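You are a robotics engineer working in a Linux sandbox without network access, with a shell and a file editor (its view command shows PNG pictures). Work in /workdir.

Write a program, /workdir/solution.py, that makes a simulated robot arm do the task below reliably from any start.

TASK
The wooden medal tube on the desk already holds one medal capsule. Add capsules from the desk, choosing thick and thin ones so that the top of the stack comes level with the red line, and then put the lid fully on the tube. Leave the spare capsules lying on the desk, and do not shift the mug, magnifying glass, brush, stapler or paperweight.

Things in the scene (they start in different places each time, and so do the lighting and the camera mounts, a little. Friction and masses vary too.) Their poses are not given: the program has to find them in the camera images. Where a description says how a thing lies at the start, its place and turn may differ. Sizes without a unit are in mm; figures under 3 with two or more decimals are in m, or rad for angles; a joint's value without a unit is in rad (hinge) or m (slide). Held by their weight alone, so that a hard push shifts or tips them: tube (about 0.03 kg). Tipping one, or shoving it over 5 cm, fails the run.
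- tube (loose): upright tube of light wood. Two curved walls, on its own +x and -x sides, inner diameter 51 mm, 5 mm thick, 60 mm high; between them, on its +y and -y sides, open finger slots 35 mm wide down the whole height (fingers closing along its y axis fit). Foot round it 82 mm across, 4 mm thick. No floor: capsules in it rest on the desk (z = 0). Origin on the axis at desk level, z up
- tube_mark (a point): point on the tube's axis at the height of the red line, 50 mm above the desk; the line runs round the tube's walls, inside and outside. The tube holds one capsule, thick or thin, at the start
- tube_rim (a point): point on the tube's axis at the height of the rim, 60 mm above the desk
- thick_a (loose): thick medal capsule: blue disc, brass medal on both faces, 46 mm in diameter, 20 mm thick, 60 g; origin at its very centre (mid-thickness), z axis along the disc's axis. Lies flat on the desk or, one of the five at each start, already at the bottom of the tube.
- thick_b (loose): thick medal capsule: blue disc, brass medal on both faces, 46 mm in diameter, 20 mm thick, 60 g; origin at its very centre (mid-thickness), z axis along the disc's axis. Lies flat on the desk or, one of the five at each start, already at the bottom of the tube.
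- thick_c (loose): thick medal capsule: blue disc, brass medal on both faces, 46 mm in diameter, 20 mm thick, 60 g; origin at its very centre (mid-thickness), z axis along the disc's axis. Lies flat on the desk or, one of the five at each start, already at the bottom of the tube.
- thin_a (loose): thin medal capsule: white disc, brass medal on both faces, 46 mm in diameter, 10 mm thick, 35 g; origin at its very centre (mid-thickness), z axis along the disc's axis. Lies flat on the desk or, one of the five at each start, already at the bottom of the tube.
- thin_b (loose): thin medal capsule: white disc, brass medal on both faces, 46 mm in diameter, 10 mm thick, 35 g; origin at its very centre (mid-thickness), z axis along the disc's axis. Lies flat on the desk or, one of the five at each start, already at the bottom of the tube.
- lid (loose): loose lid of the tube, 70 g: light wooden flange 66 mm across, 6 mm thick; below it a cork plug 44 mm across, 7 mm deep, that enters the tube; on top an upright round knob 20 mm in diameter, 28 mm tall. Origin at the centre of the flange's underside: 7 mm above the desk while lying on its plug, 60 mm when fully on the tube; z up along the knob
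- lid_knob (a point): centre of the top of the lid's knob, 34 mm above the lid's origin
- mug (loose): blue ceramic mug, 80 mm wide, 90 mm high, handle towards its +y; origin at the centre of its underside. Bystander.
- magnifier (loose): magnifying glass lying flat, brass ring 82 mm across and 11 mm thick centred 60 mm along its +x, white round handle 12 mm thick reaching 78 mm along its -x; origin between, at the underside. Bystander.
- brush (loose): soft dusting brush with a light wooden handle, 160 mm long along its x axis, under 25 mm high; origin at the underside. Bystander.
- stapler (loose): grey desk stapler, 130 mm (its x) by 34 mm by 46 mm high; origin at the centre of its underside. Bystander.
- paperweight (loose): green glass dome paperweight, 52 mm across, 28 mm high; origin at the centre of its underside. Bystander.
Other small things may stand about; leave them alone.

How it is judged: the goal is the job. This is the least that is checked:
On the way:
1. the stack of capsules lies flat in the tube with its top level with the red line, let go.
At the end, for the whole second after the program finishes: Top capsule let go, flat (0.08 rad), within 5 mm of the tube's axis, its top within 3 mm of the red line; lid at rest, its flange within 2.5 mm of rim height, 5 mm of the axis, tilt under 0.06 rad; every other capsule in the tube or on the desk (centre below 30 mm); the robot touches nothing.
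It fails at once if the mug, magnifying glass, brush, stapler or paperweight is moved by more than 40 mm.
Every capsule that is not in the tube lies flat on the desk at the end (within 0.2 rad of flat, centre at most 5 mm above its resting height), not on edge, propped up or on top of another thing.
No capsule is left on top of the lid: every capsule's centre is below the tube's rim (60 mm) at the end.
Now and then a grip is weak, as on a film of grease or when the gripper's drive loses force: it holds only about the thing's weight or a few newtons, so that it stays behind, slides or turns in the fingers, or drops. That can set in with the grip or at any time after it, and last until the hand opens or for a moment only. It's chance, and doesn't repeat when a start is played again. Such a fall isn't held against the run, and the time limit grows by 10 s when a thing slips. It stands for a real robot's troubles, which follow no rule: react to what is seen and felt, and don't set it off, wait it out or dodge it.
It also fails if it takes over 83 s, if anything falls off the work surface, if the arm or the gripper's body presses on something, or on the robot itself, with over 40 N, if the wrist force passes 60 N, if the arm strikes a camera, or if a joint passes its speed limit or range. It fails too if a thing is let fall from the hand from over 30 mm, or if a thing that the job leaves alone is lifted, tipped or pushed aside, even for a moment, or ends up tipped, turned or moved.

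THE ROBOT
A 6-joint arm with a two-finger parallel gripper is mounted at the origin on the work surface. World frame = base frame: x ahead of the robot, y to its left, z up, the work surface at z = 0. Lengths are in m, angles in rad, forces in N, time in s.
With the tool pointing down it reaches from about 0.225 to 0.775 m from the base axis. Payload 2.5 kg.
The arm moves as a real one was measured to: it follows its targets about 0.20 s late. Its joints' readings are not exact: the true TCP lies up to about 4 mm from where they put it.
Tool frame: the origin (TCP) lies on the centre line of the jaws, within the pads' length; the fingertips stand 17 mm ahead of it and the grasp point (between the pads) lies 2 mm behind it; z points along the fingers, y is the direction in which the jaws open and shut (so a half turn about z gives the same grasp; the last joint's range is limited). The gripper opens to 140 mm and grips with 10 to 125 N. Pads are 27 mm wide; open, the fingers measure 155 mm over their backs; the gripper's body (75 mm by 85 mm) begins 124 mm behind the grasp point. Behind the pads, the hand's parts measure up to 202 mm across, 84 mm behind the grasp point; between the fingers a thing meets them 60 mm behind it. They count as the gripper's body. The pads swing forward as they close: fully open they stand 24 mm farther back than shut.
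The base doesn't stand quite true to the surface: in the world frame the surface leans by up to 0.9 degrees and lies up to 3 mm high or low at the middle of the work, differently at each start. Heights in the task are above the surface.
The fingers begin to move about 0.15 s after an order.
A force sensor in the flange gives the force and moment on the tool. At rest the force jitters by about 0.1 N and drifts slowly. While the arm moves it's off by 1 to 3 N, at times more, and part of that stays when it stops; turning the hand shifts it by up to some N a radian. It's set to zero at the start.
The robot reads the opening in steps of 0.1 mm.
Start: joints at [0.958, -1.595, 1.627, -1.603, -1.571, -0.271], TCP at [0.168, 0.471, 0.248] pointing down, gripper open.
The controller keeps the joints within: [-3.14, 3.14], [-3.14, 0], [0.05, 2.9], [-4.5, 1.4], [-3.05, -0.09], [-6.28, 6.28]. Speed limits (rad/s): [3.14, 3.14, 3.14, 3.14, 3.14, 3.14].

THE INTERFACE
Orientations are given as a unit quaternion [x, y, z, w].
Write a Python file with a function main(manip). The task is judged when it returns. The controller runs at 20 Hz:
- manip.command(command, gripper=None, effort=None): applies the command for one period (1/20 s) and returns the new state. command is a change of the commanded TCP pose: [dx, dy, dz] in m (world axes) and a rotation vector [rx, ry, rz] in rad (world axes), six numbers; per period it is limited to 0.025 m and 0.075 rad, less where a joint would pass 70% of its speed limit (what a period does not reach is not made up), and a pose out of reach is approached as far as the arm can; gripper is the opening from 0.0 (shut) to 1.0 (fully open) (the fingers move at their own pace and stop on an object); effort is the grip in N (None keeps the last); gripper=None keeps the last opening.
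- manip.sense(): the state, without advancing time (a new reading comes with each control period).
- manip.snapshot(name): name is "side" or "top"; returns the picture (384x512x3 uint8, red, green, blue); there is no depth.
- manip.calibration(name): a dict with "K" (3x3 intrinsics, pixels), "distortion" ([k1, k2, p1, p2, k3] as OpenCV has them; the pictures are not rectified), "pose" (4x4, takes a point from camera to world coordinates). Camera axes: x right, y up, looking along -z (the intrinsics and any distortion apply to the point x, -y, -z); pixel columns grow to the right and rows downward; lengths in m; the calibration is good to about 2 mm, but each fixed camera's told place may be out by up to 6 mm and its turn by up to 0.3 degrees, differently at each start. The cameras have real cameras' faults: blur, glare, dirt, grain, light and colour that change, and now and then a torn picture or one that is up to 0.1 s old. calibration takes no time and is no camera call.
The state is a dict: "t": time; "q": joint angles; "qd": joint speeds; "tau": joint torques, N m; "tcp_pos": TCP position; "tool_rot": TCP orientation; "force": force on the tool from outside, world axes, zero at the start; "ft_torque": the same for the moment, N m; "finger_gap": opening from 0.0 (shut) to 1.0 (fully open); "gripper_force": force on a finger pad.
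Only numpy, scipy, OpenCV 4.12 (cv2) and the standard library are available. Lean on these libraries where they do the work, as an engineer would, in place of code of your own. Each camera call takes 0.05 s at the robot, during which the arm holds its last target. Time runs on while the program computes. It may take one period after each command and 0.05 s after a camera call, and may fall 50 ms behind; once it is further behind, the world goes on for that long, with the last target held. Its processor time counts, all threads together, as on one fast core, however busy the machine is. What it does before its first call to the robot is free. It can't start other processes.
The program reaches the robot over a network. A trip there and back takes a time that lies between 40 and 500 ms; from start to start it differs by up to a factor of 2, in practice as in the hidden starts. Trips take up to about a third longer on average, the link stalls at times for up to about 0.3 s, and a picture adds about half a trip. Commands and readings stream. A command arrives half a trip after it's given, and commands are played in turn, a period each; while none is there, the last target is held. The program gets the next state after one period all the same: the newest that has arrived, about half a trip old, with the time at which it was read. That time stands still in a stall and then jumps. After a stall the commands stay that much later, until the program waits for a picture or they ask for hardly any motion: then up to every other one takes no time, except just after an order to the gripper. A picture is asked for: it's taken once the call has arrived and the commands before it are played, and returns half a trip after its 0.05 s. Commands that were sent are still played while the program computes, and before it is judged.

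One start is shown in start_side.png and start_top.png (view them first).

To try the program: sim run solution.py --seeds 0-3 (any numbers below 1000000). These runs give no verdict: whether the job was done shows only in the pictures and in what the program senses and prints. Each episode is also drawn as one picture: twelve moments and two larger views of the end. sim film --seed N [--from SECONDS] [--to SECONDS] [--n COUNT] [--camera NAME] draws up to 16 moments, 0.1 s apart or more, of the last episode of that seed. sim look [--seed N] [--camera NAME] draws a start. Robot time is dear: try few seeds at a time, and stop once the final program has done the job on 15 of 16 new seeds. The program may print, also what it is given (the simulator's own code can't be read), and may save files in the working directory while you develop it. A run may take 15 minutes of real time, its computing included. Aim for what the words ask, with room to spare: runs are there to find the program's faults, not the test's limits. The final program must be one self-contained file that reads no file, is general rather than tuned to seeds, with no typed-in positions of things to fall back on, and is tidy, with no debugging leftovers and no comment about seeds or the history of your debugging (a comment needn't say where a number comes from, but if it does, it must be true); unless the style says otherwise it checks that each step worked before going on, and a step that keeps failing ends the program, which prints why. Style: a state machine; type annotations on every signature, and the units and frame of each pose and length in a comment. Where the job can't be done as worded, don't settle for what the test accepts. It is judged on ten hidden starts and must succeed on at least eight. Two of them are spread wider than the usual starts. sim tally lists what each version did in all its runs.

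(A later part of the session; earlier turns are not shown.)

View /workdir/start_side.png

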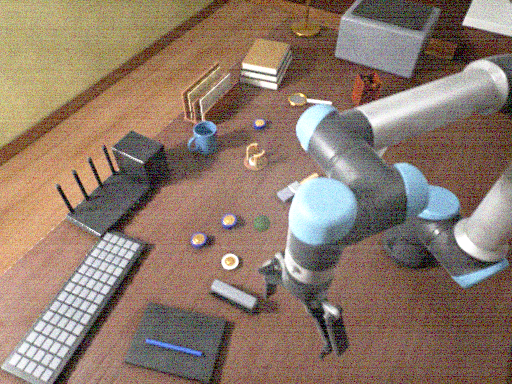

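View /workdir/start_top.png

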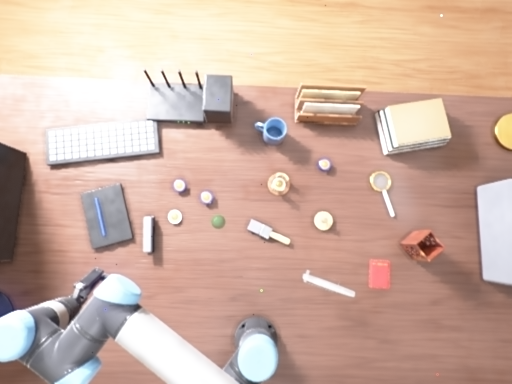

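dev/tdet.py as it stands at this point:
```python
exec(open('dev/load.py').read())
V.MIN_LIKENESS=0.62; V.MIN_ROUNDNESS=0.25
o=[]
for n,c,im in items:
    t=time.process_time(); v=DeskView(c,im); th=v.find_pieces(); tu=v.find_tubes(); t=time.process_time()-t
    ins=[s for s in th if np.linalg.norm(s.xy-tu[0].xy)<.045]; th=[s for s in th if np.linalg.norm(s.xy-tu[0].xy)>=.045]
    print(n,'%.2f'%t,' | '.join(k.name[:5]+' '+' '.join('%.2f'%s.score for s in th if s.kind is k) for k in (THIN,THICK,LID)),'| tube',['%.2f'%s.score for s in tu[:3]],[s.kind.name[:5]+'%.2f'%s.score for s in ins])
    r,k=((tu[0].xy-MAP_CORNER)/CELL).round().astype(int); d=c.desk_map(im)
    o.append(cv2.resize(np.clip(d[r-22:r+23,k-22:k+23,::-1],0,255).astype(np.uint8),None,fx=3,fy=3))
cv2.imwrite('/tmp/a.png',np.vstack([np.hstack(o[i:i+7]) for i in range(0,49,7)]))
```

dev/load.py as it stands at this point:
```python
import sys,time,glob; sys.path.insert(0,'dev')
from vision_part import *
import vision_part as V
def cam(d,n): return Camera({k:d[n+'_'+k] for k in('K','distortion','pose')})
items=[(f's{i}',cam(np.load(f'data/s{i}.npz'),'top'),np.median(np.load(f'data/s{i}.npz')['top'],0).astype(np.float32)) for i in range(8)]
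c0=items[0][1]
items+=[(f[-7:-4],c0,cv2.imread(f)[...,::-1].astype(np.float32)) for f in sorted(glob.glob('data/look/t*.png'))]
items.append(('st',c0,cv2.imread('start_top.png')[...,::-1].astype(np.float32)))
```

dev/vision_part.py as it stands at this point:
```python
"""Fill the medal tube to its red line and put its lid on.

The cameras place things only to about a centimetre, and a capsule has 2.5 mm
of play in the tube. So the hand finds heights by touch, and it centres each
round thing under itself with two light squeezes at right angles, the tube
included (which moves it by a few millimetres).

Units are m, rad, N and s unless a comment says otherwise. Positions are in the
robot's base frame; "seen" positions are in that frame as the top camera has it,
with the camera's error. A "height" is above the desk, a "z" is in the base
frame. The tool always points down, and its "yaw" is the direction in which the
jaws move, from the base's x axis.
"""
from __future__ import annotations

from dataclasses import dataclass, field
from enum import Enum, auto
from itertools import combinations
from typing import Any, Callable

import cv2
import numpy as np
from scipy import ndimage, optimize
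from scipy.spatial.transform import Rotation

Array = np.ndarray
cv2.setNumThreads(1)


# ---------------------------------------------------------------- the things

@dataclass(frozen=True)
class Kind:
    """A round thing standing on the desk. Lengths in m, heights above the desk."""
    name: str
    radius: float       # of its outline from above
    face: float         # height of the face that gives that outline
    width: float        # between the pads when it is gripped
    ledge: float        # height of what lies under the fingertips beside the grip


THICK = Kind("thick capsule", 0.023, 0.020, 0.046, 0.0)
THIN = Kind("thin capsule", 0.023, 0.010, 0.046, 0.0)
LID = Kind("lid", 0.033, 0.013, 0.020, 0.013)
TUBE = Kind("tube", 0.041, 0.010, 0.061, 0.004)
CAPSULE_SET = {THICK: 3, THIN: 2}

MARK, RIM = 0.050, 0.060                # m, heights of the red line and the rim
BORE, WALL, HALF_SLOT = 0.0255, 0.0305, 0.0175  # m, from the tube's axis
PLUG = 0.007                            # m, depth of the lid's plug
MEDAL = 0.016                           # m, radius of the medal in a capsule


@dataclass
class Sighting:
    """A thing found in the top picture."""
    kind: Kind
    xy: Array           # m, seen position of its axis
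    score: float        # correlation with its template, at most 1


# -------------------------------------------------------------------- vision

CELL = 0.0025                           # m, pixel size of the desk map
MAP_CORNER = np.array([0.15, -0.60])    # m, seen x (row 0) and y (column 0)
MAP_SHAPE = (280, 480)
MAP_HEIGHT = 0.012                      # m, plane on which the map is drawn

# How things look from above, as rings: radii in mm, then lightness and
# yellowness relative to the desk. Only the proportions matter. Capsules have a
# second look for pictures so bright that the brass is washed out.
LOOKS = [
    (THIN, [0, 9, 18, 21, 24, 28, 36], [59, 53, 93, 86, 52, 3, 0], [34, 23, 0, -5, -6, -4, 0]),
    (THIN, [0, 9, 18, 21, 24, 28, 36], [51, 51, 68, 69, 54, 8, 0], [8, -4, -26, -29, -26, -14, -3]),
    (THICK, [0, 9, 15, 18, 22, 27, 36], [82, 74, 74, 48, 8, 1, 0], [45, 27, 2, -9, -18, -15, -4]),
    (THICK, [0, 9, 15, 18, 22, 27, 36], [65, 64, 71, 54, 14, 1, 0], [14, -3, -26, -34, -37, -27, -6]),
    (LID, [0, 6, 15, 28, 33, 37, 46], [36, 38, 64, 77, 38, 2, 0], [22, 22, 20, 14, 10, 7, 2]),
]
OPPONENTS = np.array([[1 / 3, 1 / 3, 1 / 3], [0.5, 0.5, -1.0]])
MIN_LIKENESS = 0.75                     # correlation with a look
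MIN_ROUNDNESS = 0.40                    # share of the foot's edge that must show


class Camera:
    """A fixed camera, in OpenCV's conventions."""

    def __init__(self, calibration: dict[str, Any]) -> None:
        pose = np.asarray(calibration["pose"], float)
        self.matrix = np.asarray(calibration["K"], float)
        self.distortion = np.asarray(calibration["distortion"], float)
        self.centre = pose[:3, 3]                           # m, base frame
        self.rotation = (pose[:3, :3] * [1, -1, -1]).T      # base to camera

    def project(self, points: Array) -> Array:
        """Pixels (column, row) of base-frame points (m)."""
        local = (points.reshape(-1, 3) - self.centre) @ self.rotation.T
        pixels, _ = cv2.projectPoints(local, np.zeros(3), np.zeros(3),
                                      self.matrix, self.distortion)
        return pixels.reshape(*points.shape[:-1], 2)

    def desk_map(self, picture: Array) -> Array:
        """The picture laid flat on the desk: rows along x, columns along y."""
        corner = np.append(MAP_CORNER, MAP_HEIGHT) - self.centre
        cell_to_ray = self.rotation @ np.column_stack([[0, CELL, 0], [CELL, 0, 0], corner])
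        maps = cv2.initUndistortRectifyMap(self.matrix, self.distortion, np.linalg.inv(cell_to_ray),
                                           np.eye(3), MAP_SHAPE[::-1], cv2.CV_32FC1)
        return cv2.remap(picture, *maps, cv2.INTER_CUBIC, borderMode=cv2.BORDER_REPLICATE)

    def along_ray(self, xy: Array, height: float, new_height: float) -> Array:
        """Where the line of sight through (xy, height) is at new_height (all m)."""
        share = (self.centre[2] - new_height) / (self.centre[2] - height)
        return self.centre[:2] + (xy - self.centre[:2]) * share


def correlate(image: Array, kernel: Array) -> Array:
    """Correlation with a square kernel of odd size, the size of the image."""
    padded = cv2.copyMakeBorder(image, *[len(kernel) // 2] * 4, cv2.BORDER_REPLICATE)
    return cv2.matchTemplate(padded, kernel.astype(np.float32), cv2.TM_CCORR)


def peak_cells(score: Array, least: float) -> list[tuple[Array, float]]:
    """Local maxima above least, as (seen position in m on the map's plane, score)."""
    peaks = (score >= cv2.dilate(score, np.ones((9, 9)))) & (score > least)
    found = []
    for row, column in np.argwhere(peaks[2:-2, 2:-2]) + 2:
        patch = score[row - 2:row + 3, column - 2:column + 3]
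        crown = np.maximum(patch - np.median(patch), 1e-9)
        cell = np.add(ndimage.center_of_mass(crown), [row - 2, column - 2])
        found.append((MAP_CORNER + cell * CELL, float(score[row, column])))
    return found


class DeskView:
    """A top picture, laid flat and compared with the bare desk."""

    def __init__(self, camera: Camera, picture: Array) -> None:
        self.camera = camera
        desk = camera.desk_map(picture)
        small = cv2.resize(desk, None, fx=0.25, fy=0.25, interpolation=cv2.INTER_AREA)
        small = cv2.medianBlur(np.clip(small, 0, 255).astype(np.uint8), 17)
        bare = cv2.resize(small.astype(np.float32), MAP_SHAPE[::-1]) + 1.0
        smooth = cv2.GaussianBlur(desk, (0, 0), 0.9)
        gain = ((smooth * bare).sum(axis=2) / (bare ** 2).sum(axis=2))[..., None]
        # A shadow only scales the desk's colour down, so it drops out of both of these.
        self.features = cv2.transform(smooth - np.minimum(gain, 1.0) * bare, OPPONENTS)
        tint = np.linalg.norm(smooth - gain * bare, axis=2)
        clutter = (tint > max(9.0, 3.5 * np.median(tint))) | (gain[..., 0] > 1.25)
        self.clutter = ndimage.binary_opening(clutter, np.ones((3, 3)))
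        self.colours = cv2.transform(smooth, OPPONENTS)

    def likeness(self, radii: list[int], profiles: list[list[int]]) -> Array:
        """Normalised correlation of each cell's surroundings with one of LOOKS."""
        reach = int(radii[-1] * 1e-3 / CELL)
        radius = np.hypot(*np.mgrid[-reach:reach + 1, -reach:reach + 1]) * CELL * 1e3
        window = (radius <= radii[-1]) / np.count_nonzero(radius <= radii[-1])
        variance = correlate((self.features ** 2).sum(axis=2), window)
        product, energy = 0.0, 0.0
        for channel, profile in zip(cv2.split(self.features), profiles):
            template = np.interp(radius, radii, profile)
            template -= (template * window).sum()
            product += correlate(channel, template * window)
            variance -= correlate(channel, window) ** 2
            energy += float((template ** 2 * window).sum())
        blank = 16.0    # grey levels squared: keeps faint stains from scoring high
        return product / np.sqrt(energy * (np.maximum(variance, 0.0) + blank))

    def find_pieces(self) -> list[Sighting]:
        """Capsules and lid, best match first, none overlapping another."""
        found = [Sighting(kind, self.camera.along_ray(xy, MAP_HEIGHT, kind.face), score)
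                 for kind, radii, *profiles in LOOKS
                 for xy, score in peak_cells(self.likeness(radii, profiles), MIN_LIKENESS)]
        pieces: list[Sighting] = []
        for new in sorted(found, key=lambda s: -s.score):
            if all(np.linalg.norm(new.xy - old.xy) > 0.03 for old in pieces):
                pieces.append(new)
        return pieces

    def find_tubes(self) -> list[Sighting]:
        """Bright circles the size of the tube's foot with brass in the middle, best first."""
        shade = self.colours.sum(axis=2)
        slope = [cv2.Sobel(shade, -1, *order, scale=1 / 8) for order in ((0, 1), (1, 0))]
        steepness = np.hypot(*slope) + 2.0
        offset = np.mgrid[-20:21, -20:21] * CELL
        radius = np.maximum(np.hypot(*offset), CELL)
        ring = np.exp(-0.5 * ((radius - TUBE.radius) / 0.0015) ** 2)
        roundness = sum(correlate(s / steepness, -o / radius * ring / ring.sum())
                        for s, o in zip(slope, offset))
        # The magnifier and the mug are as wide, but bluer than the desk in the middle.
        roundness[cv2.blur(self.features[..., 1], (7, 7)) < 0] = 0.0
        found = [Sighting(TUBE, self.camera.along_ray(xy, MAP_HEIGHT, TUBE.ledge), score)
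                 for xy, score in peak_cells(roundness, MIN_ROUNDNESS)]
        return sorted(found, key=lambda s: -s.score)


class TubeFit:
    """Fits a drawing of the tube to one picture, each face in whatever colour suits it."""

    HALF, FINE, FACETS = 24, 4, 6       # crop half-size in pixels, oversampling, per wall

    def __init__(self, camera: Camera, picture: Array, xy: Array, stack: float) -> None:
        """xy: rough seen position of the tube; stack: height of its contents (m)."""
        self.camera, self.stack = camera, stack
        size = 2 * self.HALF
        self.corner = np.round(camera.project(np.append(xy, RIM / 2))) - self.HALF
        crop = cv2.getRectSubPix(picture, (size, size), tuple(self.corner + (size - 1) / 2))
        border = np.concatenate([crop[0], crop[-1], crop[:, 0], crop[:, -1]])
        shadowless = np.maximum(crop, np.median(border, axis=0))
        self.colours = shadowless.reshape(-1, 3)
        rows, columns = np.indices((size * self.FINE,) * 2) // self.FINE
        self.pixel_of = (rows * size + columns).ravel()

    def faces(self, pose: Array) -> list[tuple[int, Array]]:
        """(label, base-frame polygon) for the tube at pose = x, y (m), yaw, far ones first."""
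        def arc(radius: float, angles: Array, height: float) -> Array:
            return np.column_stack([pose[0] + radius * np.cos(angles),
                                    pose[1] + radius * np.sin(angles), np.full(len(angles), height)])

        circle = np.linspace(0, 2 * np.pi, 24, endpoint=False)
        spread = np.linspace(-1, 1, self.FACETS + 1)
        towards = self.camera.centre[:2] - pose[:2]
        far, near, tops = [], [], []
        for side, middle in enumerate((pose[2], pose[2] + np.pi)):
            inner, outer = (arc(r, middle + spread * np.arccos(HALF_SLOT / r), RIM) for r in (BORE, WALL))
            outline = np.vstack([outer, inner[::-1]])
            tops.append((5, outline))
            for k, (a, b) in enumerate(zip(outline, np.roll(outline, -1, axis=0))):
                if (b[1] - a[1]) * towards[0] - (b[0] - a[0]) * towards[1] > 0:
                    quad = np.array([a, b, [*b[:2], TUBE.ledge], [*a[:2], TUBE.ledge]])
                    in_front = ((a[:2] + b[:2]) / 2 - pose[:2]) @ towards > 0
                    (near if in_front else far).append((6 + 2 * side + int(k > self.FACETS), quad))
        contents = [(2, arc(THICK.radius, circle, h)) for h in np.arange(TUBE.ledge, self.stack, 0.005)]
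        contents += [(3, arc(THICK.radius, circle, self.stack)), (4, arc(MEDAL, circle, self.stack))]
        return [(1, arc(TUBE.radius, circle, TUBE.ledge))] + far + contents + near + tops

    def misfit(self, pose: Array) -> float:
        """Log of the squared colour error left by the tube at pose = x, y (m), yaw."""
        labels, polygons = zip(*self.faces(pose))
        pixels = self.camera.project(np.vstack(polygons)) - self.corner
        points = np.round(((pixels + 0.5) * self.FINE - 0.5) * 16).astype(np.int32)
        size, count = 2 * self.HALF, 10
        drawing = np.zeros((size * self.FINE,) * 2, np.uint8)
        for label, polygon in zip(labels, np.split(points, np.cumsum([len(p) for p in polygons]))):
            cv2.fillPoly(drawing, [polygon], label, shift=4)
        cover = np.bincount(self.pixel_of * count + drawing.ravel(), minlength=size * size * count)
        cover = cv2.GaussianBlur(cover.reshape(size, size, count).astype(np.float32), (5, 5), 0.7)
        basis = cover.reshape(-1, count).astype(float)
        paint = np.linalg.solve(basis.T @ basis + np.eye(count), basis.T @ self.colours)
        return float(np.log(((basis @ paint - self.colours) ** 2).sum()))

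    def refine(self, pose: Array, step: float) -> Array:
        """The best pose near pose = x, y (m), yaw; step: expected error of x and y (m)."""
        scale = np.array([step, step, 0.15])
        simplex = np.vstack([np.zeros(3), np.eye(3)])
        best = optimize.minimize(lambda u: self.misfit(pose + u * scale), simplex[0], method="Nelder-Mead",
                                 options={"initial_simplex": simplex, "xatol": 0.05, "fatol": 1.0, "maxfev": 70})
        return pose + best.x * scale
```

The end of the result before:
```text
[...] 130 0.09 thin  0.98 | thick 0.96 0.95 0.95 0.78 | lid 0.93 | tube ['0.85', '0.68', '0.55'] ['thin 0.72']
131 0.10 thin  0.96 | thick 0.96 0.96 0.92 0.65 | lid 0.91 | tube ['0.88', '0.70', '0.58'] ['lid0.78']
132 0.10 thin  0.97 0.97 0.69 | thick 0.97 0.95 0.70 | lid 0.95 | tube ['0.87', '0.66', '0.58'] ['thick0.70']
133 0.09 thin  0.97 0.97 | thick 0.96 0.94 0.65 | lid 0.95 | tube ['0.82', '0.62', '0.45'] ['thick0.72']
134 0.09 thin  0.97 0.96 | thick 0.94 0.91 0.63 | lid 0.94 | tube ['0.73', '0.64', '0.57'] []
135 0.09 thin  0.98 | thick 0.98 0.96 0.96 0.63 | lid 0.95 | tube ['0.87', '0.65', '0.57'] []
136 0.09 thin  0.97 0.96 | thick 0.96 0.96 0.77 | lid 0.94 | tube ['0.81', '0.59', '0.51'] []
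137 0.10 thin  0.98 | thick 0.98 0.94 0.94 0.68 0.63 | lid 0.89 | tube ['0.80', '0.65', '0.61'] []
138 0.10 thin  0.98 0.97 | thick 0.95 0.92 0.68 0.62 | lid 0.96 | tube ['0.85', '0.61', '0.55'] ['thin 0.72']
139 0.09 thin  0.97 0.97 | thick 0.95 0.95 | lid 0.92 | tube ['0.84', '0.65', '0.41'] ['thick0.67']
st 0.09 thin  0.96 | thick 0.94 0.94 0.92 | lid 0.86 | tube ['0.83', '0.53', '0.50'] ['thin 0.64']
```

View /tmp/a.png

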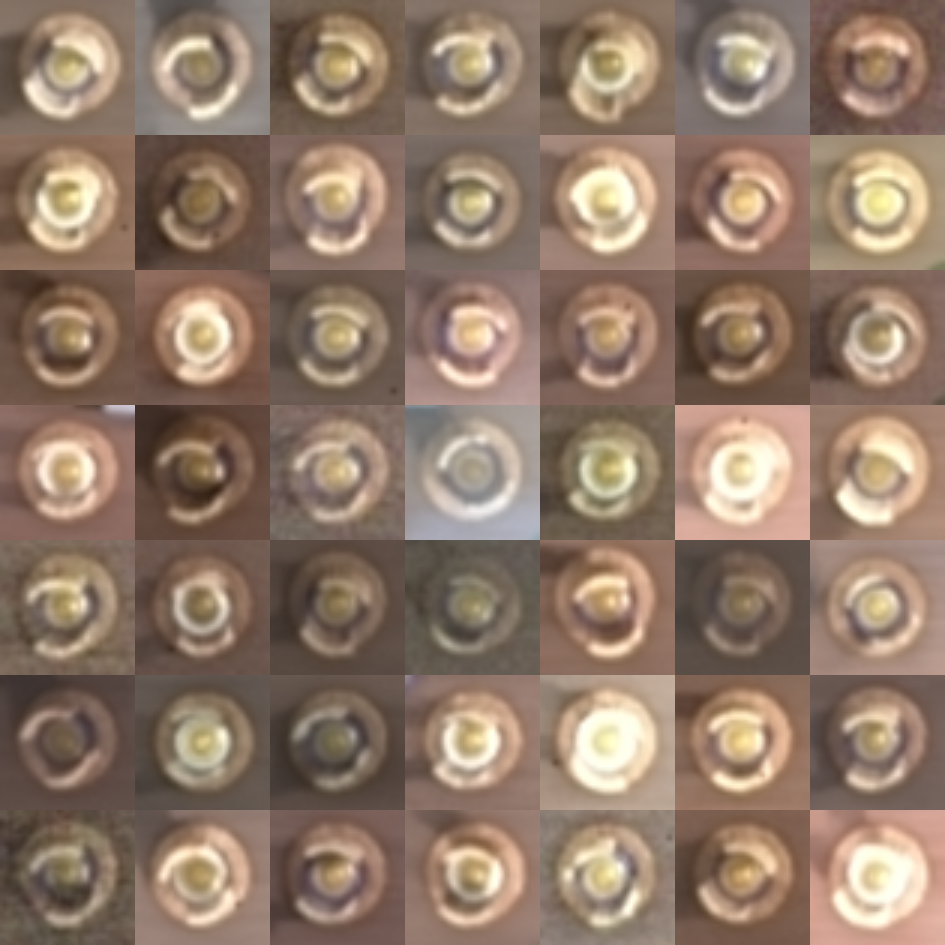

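```bash
cd /workdir; cat > dev/t4.py <<'E'
exec(open('dev/load.py').read())
V.MIN_LIKENESS=0.69; V.MIN_ROUNDNESS=0.25
o=[];mm=[]
for n,c,im in items:
    v=DeskView(c,im); th=v.find_pieces(); tu=v.find_tubes(); d=c.desk_map(im)
    Y=v.features[...,1]; r,k=((tu[0].xy-MAP_CORNER)/CELL).round().astype(int); mm.append((cv2.blur(Y,(7,7))[r,k],(cv2.blur(Y,(7,7))-cv2.blur(Y,(35,35)))[r,k]))
    for s in th:
      if s.score<.82 and np.linalg.norm(s.xy-tu[0].xy)>.045:
        r,k=((s.xy-MAP_CORNER)/CELL).round().astype(int); p=cv2.getRectSubPix(np.clip(d[...,::-1],0,255).astype(np.uint8),(45,45),(float(k),float(r)))
        o.append(cv2.resize(p,None,fx=3,fy=3))
print(np.sort(mm,0)[:5])
o=(o+[o[0]*0]*30)[:26]
top=np.vstack([np.hstack(o[:13]),np.hstack(o[13:])])
rows={'top':[],'side':[]}
for i in range(8):
    D=np.load(f'data/s{i}.npz'); c=cam(D,'top'); v=DeskView(c,items[i][2]); xy=v.find_tubes()[0].xy
    st=0.01 if i in(4,7) else 0.02; res=[]
    for n in('top','side'):
      c=cam(D,n)
      for im in [*D[n],np.median(D[n],0)]:
        t=time.process_time()
        f=TubeFit(c,im.astype(np.float32),xy,st)
        p=np.append(xy,res[0][2] if n=='side' else min(np.arange(-1.57,1.57,.26),key=lambda a:f.misfit(np.append(xy,a))))
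        p=f.refine(p,0.002 if n=='top' else 0.006); res.append(p); t=time.process_time()-t
        print(i,n,((p[:2]-xy)*1e3).round(1),np.degrees(p[2]).round(1),'%.2f'%(np.exp(f.misfit(p))/((f.colours-f.colours.mean(0))**2).sum()),'%.2f'%(f.misfit(p+[0,0,.1])+f.misfit(p-[0,0,.1])-2*f.misfit(p)),'%.2fs'%t,end=' | ')
      print()
      u,w=f.corner.astype(int); z=cv2.resize(im[w:w+48,u:u+48,::-1].astype(np.uint8),None,fx=9,fy=9,interpolation=cv2.INTER_CUBIC)
      for l,poly in f.faces(p):
        if l in(1,5): cv2.polylines(z,[((c.project(poly)-f.corner+.5)*9).astype(np.int32)],True,(0,255,0))
      rows[n].append(z)
r=rows['top']+rows['side']
b=np.vstack([np.hstack(r[i:i+4]) for i in range(0,16,4)])
cv2.imwrite('/tmp/a.png',np.vstack([top[:,:1728],b]))
E
python3 dev/t4.py
```

View /tmp/a.png

```text
[[12.028422  6.31197 ]
 [12.353778  9.333792]
 [14.550613  9.730463]
 [14.687467 11.059475]
 [14.755219 12.098788]]
0 top [-0.5  3. ] -35.0 0.15 0.13 0.08s | 0 top [-0.5  3. ] -35.0 0.15 0.13 0.08s | 0 top [-0.5  3. ] -35.0 0.15 0.13 0.08s | 0 top [-0.5  3. ] -35.0 0.15 0.13 0.08s | 
0 side [-10.6   6.5] -26.4 0.17 0.19 0.06s | 0 side [-10.5   6.4] -26.7 0.17 0.19 0.07s | 0 side [-10.5   6.4] -26.7 0.17 0.19 0.06s | 0 side [-10.5   6.4] -26.7 0.17 0.19 0.06s | 
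1 top [-1.7 -2. ] 38.3 0.32 0.12 0.08s | 1 top [-2.6 -0.8] 33.2 0.41 0.07 0.08s | 1 top [-2.4 -1.8] 32.6 0.29 0.13 0.09s | 1 top [-1.7 -2. ] 38.3 0.32 0.12 0.08s | 
1 side [-0.8 -7. ] 28.1 0.32 0.12 0.08s | 1 side [-0.9 -6.6] 27.6 0.33 0.11 0.08s | 1 side [-0.9 -6.6] 27.6 0.34 0.10 0.07s | 1 side [-0.9 -6.6] 27.6 0.33 0.10 0.07s | 
2 top [-0.  2.] -30.1 0.47 0.05 0.07s | 2 top [0. 2.] -30.3 0.48 0.05 0.07s | 2 top [-0.9  1.2] -30.1 0.48 0.05 0.08s | 2 top [0. 2.] -30.4 0.47 0.04 0.07s | 
2 side [1.2 9. ] -23.2 0.35 0.08 0.07s | 2 side [1.  9.3] -24.0 0.35 0.08 0.07s | 2 side [1.2 8.9] -22.8 0.35 0.09 0.06s | 2 side [1.2 8.9] -22.8 0.35 0.09 0.07s | 
3 top [-4.3  0.5] 5.7 0.18 0.12 0.10s | 3 top [-4.6  0.1] 8.2 0.19 0.13 0.10s | 3 top [-4.5  0.6] 5.3 0.18 0.17 0.10s | 3 top [-4.5  0.6] 5.3 0.18 0.17 0.10s | 
3 side [-3.6  3.7] 5.8 0.21 0.16 0.08s | 3 side [-3.6  3.7] 5.6 0.21 0.16 0.07s | 3 side [-3.5  3.5] 5.7 0.21 0.16 0.08s | 3 side [-3.7  3.8] 5.8 0.21 0.17 0.08s | 
4 top [-2.   1.2] 79.7 0.28 0.02 0.07s | 4 top [-1.9  1.2] 79.2 0.27 0.01 0.08s | 4 top [-1.9  1.1] 79.7 0.27 0.04 0.07s | 4 top [-1.9  1.1] 79.7 0.27 0.04 0.07s | 
4 side [2.7 5.6] 85.2 0.65 0.01 0.07s | 4 side [ 5.8 11. ] 144.4 0.57 0.02 0.09s | 4 side [ 8.9 15.6] 67.1 0.62 0.02 0.09s | 4 side [ 6.  12.3] 143.1 0.58 0.02 0.09s | 
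5 top [-3.3  1.5] -18.3 0.23 0.12 0.08s | 5 top [-3.3  1.5] -18.3 0.23 0.12 0.08s | 5 top [-3.   1.3] -17.1 0.23 0.12 0.07s | 5 top [-3.3  1.5] -18.3 0.23 0.12 0.08s | 
5 side [-2.2  5.1] -9.5 0.52 0.02 0.05s | 5 side [-2.2  5.1] -9.5 0.53 0.02 0.06s | 5 side [-2.1  4.7] -9.8 0.53 0.03 0.06s | 5 side [-2.1  4.7] -9.9 0.52 0.03 0.06s | 
6 top [-1.1  0.9] -10.5 0.15 0.21 0.07s | 6 top [-0.8  0.8] -8.8 0.17 0.21 0.07s | 6 top [-0.8  1. ] -9.2 0.20 0.13 0.07s | 6 top [-0.9  0.8] -10.4 0.18 0.13 0.07s | 
6 side [3.4 2. ] -2.9 0.15 0.32 0.06s | 6 side [3.4 2.5] -2.3 0.11 0.37 0.07s | 6 side [3.9 2. ] -2.6 0.14 0.33 0.06s | 6 side [3.5 2.7] -1.9 0.12 0.39 0.06s | 
7 top [-1.6  0.5] -21.0 0.12 0.10 0.08s | 7 top [-1.4 -0.4] -22.2 0.13 0.13 0.07s | 7 top [-1.5  0.6] -20.7 0.12 0.10 0.07s | 7 top [-1.5  0.6] -20.7 0.12 0.10 0.07s | 
7 side [2.8 4.4] -12.9 0.09 0.33 0.07s | 7 side [2.8 4.7] -13.6 0.10 0.30 0.06s | 7 side [2.8 4.4] -12.8 0.09 0.37 0.06s | 7 side [2.9 4.5] -13.1 0.09 0.32 0.06s |
```

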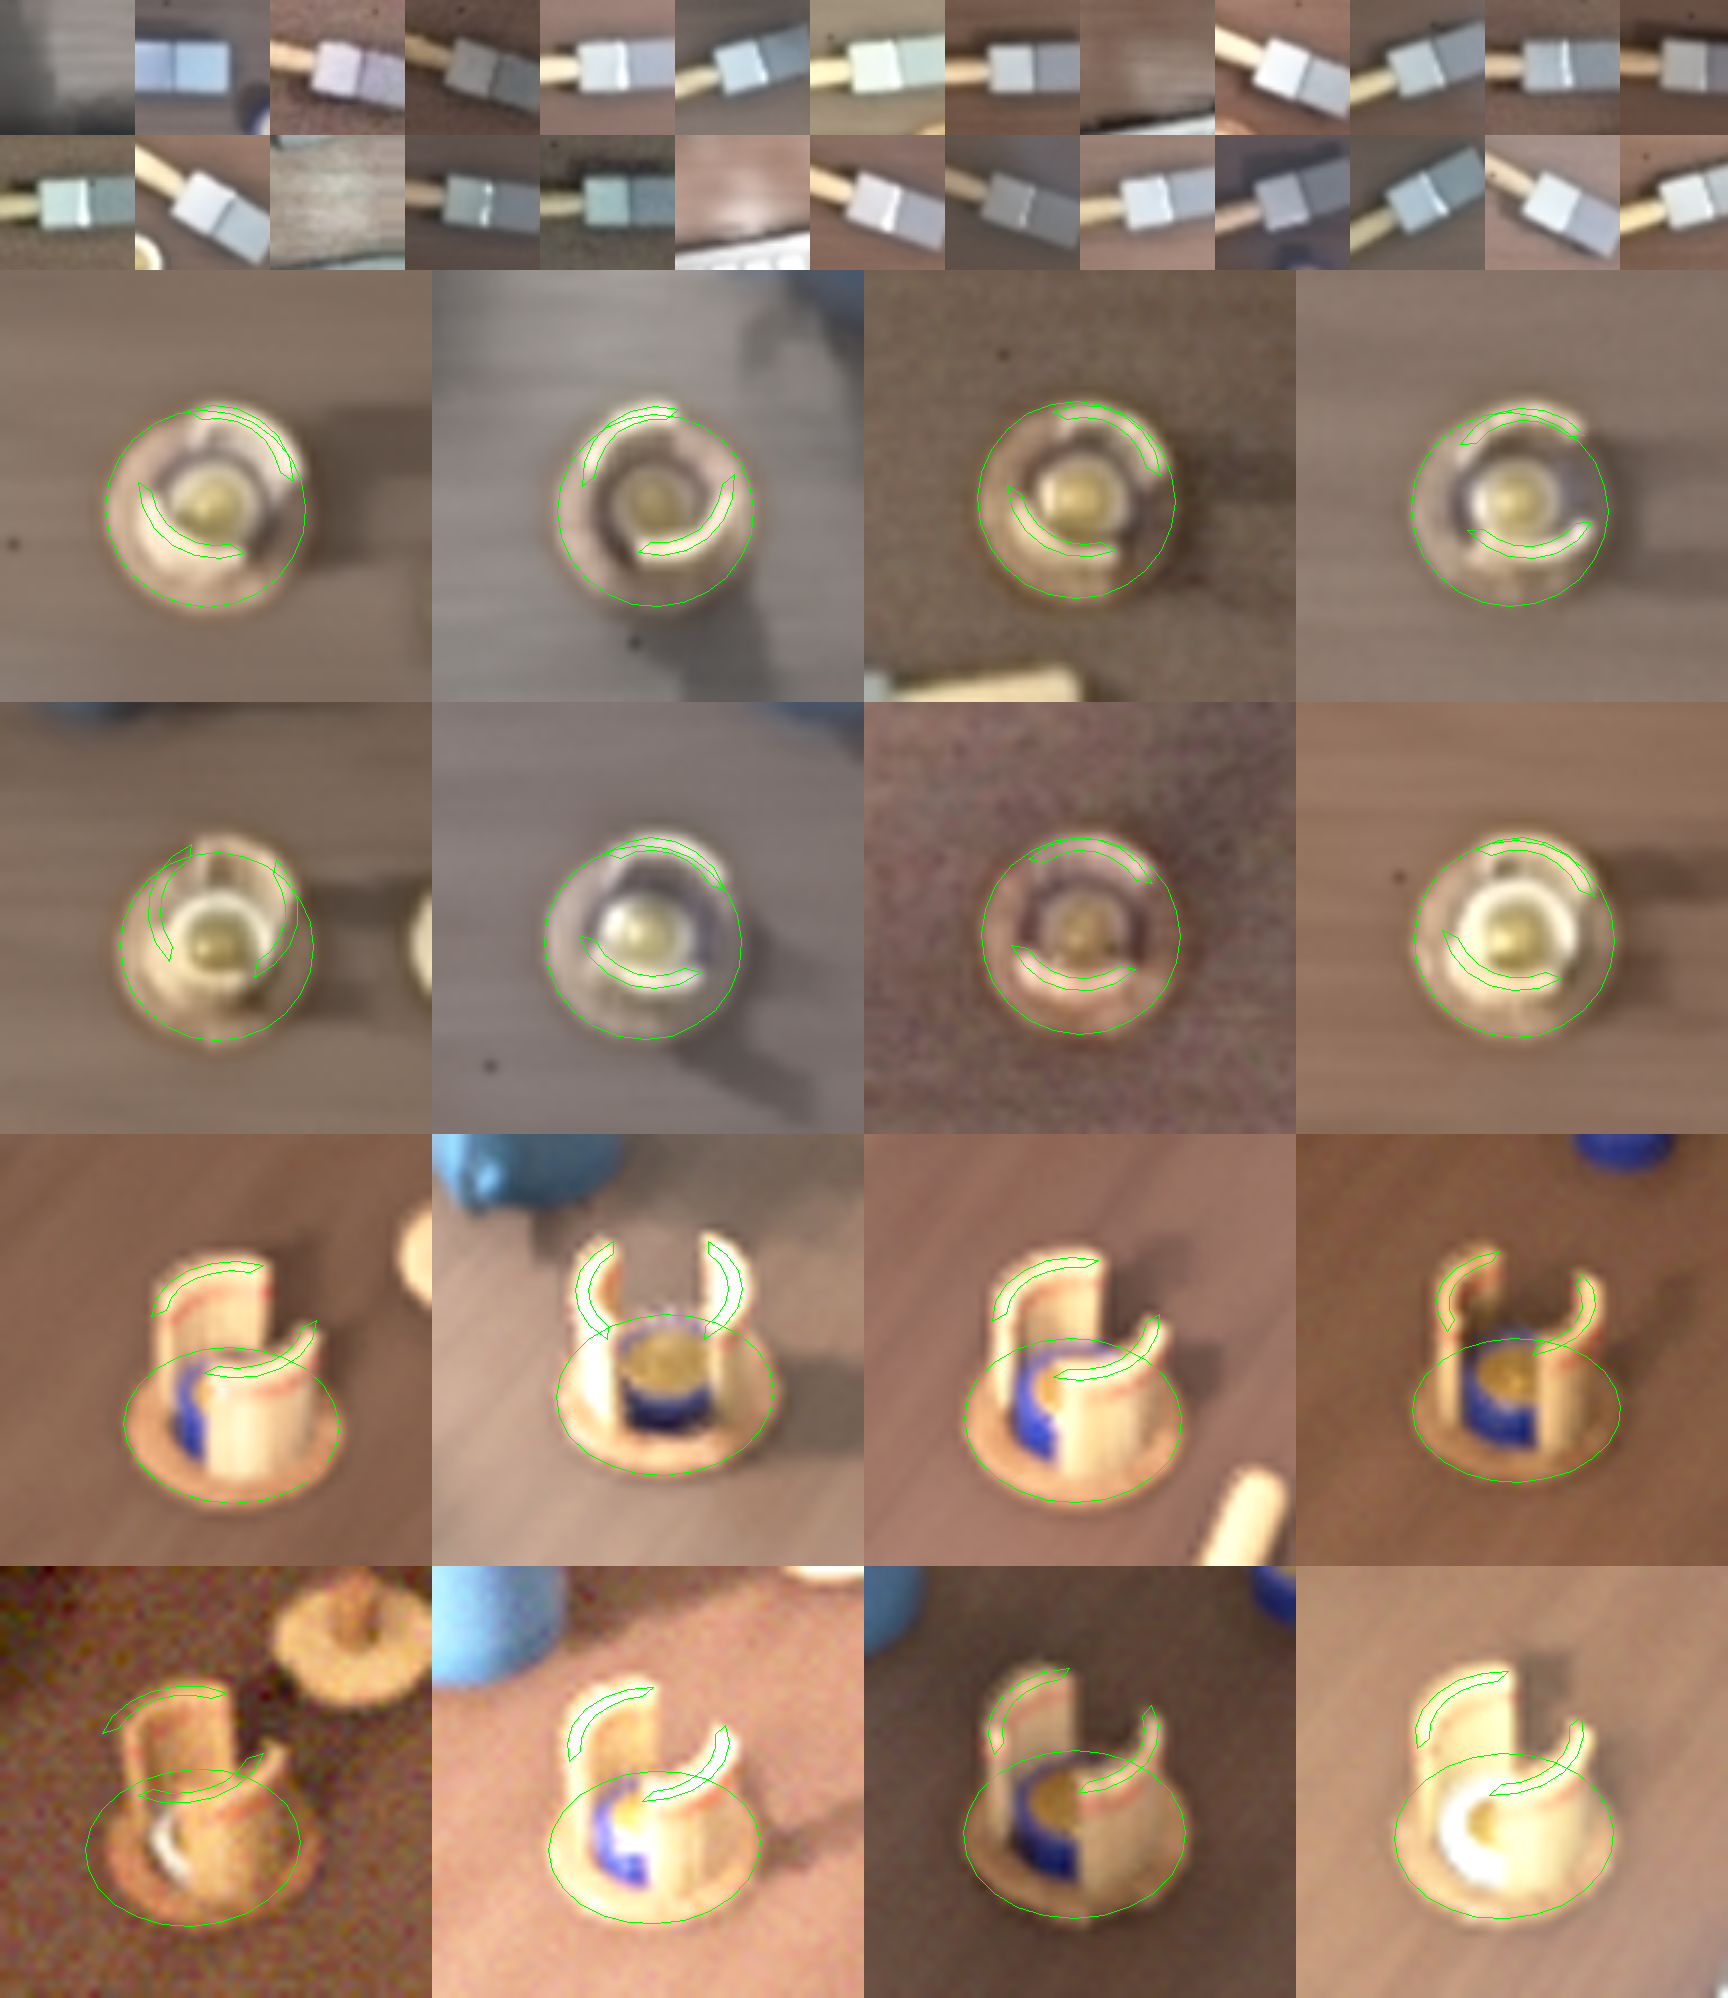

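```bash
cd /workdir; python3 - <<'E'
s=open('dev/vision_part.py').read()
a=s.index('class TubeFit')
s=s[:a]+'''ANG=[0.815,0.815]; GAMMA=2.2; BLUR=0.7; GROW=0.0
class TubeFit:
    """Fits a drawing of the tube to one picture, each face in whatever colour suits it."""

    HALF, FINE, FACETS = 22, 4, 6       # crop half-size in pixels, oversampling, per wall
    LABELS = 6 + 4 * (FACETS + 1)       # desk, foot, capsule side, top, medal, rim, wall facets

    def __init__(self, camera: Camera, picture: Array, xy: Array, stack: float) -> None:
        """xy: rough seen position of the tube; stack: height of its contents (m)."""
        self.camera, self.stack = camera, stack
        size = 2 * self.HALF
        self.corner = np.round(camera.project(np.append(xy, RIM / 2))) - self.HALF
        crop = cv2.getRectSubPix(picture, (size, size), tuple(self.corner + (size - 1) / 2))
        circle = np.linspace(0, 2 * np.pi, 16, endpoint=False)
        rings = [np.column_stack([xy[0] + r * np.cos(circle), xy[1] + r * np.sin(circle), 0 * circle + h])
                 for r, h in ((TUBE.radius + 0.014, 0.0), (WALL + 0.016, RIM))]
        hull = cv2.convexHull(np.round(camera.project(np.vstack(rings)) - self.corner).astype(np.int32))
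        inside = cv2.fillConvexPoly(np.zeros((size, size), np.uint8), hull, 1) > 0
        desk = np.median(crop[inside ^ ndimage.binary_erosion(inside)], axis=0)
        self.inside = inside.ravel()
        self.colours = (np.maximum(crop, desk)[inside] / 255.0) ** GAMMA
        rows, columns = np.indices((size * self.FINE,) * 2) // self.FINE
        self.pixel_of = (rows * size + columns).ravel()

    def faces(self, pose: Array) -> tuple[list[tuple[int, Array]], Array]:
        def arc(radius: float, angles: Array, height: float) -> Array:
            return np.column_stack([pose[0] + radius * np.cos(angles),
                                    pose[1] + radius * np.sin(angles), np.full(len(angles), height)])

        circle = np.linspace(0, 2 * np.pi, 24, endpoint=False)
        spread = np.linspace(-1, 1, self.FACETS + 1)
        towards = self.camera.centre[:2] - pose[:2]
        far, near, tops = [], [], []
        shading = np.zeros((self.LABELS, 12)); shading[:6, :6] = np.eye(6)
        label = 6
        for middle in (pose[2], pose[2] + np.pi):
            inner, outer = (arc(r, middle + spread * a, RIM) for r, a in zip((BORE-GROW, WALL+GROW), ANG))
            outline = np.vstack([outer, inner[::-1]])
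            tops.append((5, outline))
            for k, (a, b) in enumerate(zip(outline, np.roll(outline, -1, axis=0))):
                normal = np.array([b[1] - a[1], a[0] - b[0]]); normal /= np.hypot(*normal)
                if normal @ towards > 0:
                    quad = np.array([a, b, [*b[:2], TUBE.ledge], [*a[:2], TUBE.ledge]])
                    in_front = ((a[:2] + b[:2]) / 2 - pose[:2]) @ towards > 0
                    (near if in_front else far).append((label, quad))
                    j = 9 if self.FACETS < k <= 2*self.FACETS else 6
                    shading[label, j:j+3] = [1, *normal]
                label += 1
        contents = [(2, arc(THICK.radius, circle, h)) for h in np.arange(TUBE.ledge, self.stack, 0.005)]
        contents += [(3, arc(THICK.radius, circle, self.stack)), (4, arc(MEDAL, circle, self.stack))]
        return [(1, arc(TUBE.radius, circle, TUBE.ledge))] + far + contents + near + tops, shading

    def misfit(self, pose: Array) -> float:
        """Log of the squared colour error left by the tube at pose = x, y (m), yaw."""
        faces, shading = self.faces(pose)
        labels, polygons = zip(*faces)
        pixels = self.camera.project(np.vstack(polygons)) - self.corner
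        points = np.round(((pixels + 0.5) * self.FINE - 0.5) * 16).astype(np.int32)
        size, count = 2 * self.HALF, self.LABELS
        drawing = np.zeros((size * self.FINE,) * 2, np.uint8)
        for label, polygon in zip(labels, np.split(points, np.cumsum([len(p) for p in polygons]))):
            cv2.fillPoly(drawing, [polygon], label, shift=4)
        cover = np.bincount(self.pixel_of * count + drawing.ravel(), minlength=size * size * count)
        cover = (cover.reshape(size*size, count) @ shading).astype(np.float32).reshape(size,size,-1)
        cover = cv2.GaussianBlur(cover, (5, 5), BLUR)
        basis = cover.reshape(size*size, -1)[self.inside].astype(float)
        paint = np.linalg.solve(basis.T @ basis + 10*np.eye(12), basis.T @ self.colours)
        return float(np.log(((basis @ paint - self.colours) ** 2).sum()))

    def refine(self, pose: Array, step: float) -> Array:
        """The best pose near pose = x, y (m), yaw; step: expected error of x and y (m)."""
        scale = np.array([step, step, 0.15])
        simplex = np.vstack([np.zeros(3), np.eye(3)])
        best = optimize.minimize(lambda u: self.misfit(pose + u * scale), simplex[0], method="Nelder-Mead",
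                                 options={"initial_simplex": simplex, "xatol": 0.05, "fatol": 1.0, "maxfev": 90})
        return pose + best.x * scale
'''
open('dev/vision_part.py','w').write(s)
E
cat > dev/t5.py <<'E'
exec(open('dev/load.py').read())
np.set_printoptions(precision=1,suppress=True,linewidth=200)
S=[]
for i in range(8):
    D=np.load(f'data/s{i}.npz'); c=cam(D,'top'); xy=DeskView(c,items[i][2]).find_tubes()[0].xy
    S.append((D,xy,0.01 if i in(4,7) else 0.02))
Y0=np.radians([-28,30,-25,6,-25,-12,-5,-15]); OFF=np.array([[-10,6],[-1,-7],[1,9],[-3,4],[3,6],[-2,5],[3,2],[3,4]])*1e-3
def run(tag):
    R=[];M=[]
    for (D,xy,st),y0,of in zip(S,Y0,OFF):
        for n in('top','side'):
            q=xy+(of if n=='side' else 0)
            f=TubeFit(cam(D,n),np.median(D[n],0).astype('f'),q,st); p=f.refine(np.append(q,y0),.002); p=f.refine(p,.001); R.append(np.degrees(p[2])); M.append(np.exp(f.misfit(p))/((f.colours-f.colours.mean(0))**2).sum())
    R=np.reshape(R,(8,2));M=np.reshape(M,(8,2)); print(tag,'res %.4f %.4f'%tuple(M.mean(0)),R[:,1],R[:,0]-R[:,1],flush=True)
for g in(1,2.2):
  V.GAMMA=g
  for ang in([.815,.96],[.815,.815],[.88,.88],[.95,.95]):
    V.ANG=ang; run((g,ang))
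V.ANG=[.85,.85]
for g in (1,2.2):
 V.GAMMA=g
 for b,gr in((.5,0),(.9,0),(.7,.0007),(.7,-.0005)):
    V.BLUR=b;V.GROW=gr; run((g,b,gr))
E
OMP_NUM_THREADS=1 python3 dev/t5.py
```

```text
(1, [0.815, 0.96]) res 0.1827 0.1174 [-26.6  29.7 -23.7   7.8 -24.6 -10.2  -3.1 -13.4] [-6.2  4.8 -4.9  2.9  1.7 -5.3 -1.1  3. ]
(1, [0.815, 0.815]) res 0.1702 0.1112 [-35.6  35.  -29.3   5.5 -31.8 -17.   -6.8 -21.4] [ 4.  -2.8 -0.6 -0.2  0.7  2.9 -1.4  1.8]
(1, [0.88, 0.88]) res 0.1704 0.1091 [-32.5  33.5 -25.7   7.8 -27.5 -14.   -3.4 -17.6] [-1.3  1.1 -2.6 -0.3 -4.5  1.4 -7.  -3.1]
(1, [0.95, 0.95]) res 0.1815 0.1185 [-29.1  31.5 -23.8   7.3 -25.1 -12.1  -1.7 -14.4] [-4.4  6.6 -4.6  3.3 -2.4 -4.8 -7.8 -0.7]
(2.2, [0.815, 0.96]) res 0.1795 0.1189 [-26.5  29.7 -23.7   7.2 -24.3  -9.8  -1.5 -13.1] [-5.2  3.8 -2.3  3.3  3.5 -2.9 -2.6 -0.3]
(2.2, [0.815, 0.815]) res 0.1632 0.1097 [-34.7  34.9 -28.9   7.6 -31.7 -15.8  -6.3 -20.9] [ 0.8 -1.5 -1.2 -1.8  1.9  1.1 -2.7  1.3]
(2.2, [0.88, 0.88]) res 0.1660 0.1089 [-32.2  32.9 -26.7   6.4 -27.6 -13.9  -3.4 -16.9] [-1.3 -0.8 -1.6  1.  -1.5  1.4 -5.4 -0.9]
(2.2, [0.95, 0.95]) res 0.1811 0.1214 [-28.9  32.6 -22.7   9.2 -23.5 -10.4  -1.8 -14.3] [-5.   3.5 -5.9 -1.4 -1.1 -5.3 -7.3 -2.1]
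(1, 0.5, 0) res 0.1816 0.1217 [-33.6  34.  -27.7   5.4 -30.4 -16.1  -7.  -19.2] [ 0.3 -1.9 -0.3  1.1 -2.3  1.1 -1.4  1.1]
(1, 0.9, 0) res 0.1706 0.1105 [-33.7  33.7 -27.2   6.4 -29.2 -14.1  -4.3 -18.6] [-0.8 -0.6 -1.4 -0.4 -1.9 -3.7 -6.5  2.2]
(1, 0.7, 0.0007) res 0.1669 0.1080 [-34.5  34.3 -27.7   7.5 -30.5 -14.9  -6.7 -20.3] [ 1.  -3.1 -0.3 -2.3 -4.1 -1.2 -2.5  0.5]
(1, 0.7, -0.0005) res 0.1707 0.1120 [-33.2  33.7 -27.4   6.7 -29.3 -15.5  -4.  -19.9] [ 0.7  0.2 -1.  -0.8 -1.9 -0.7 -4.8 -0.2]
(2.2, 0.5, 0) res 0.1753 0.1198 [-33.9  33.7 -28.1   5.4 -29.5 -14.1  -5.6 -18.9] [ 0.6 -0.  -1.5  1.6 -2.5 -0.7 -2.5 -1.5]
(2.2, 0.9, 0) res 0.1704 0.1131 [-33.5  33.4 -27.2   7.4 -29.5 -14.1  -2.2 -19.2] [-0.4 -0.7 -2.  -1.3 -0.7  0.6 -6.7 -2.4]
(2.2, 0.7, 0.0007) res 0.1671 0.1103 [-34.3  34.2 -28.1   7.6 -29.4 -15.5  -6.5 -20.1] [-0.4  0.1  0.3 -1.  -1.9 -0.1 -3.3 -0.7]
(2.2, 0.7, -0.0005) res 0.1636 0.1112 [-33.1  33.1 -27.3   5.1 -28.2 -14.1  -4.1 -19.1] [-0.3  0.8 -0.8  1.  -4.2  1.5 -3.2  1.9]
```

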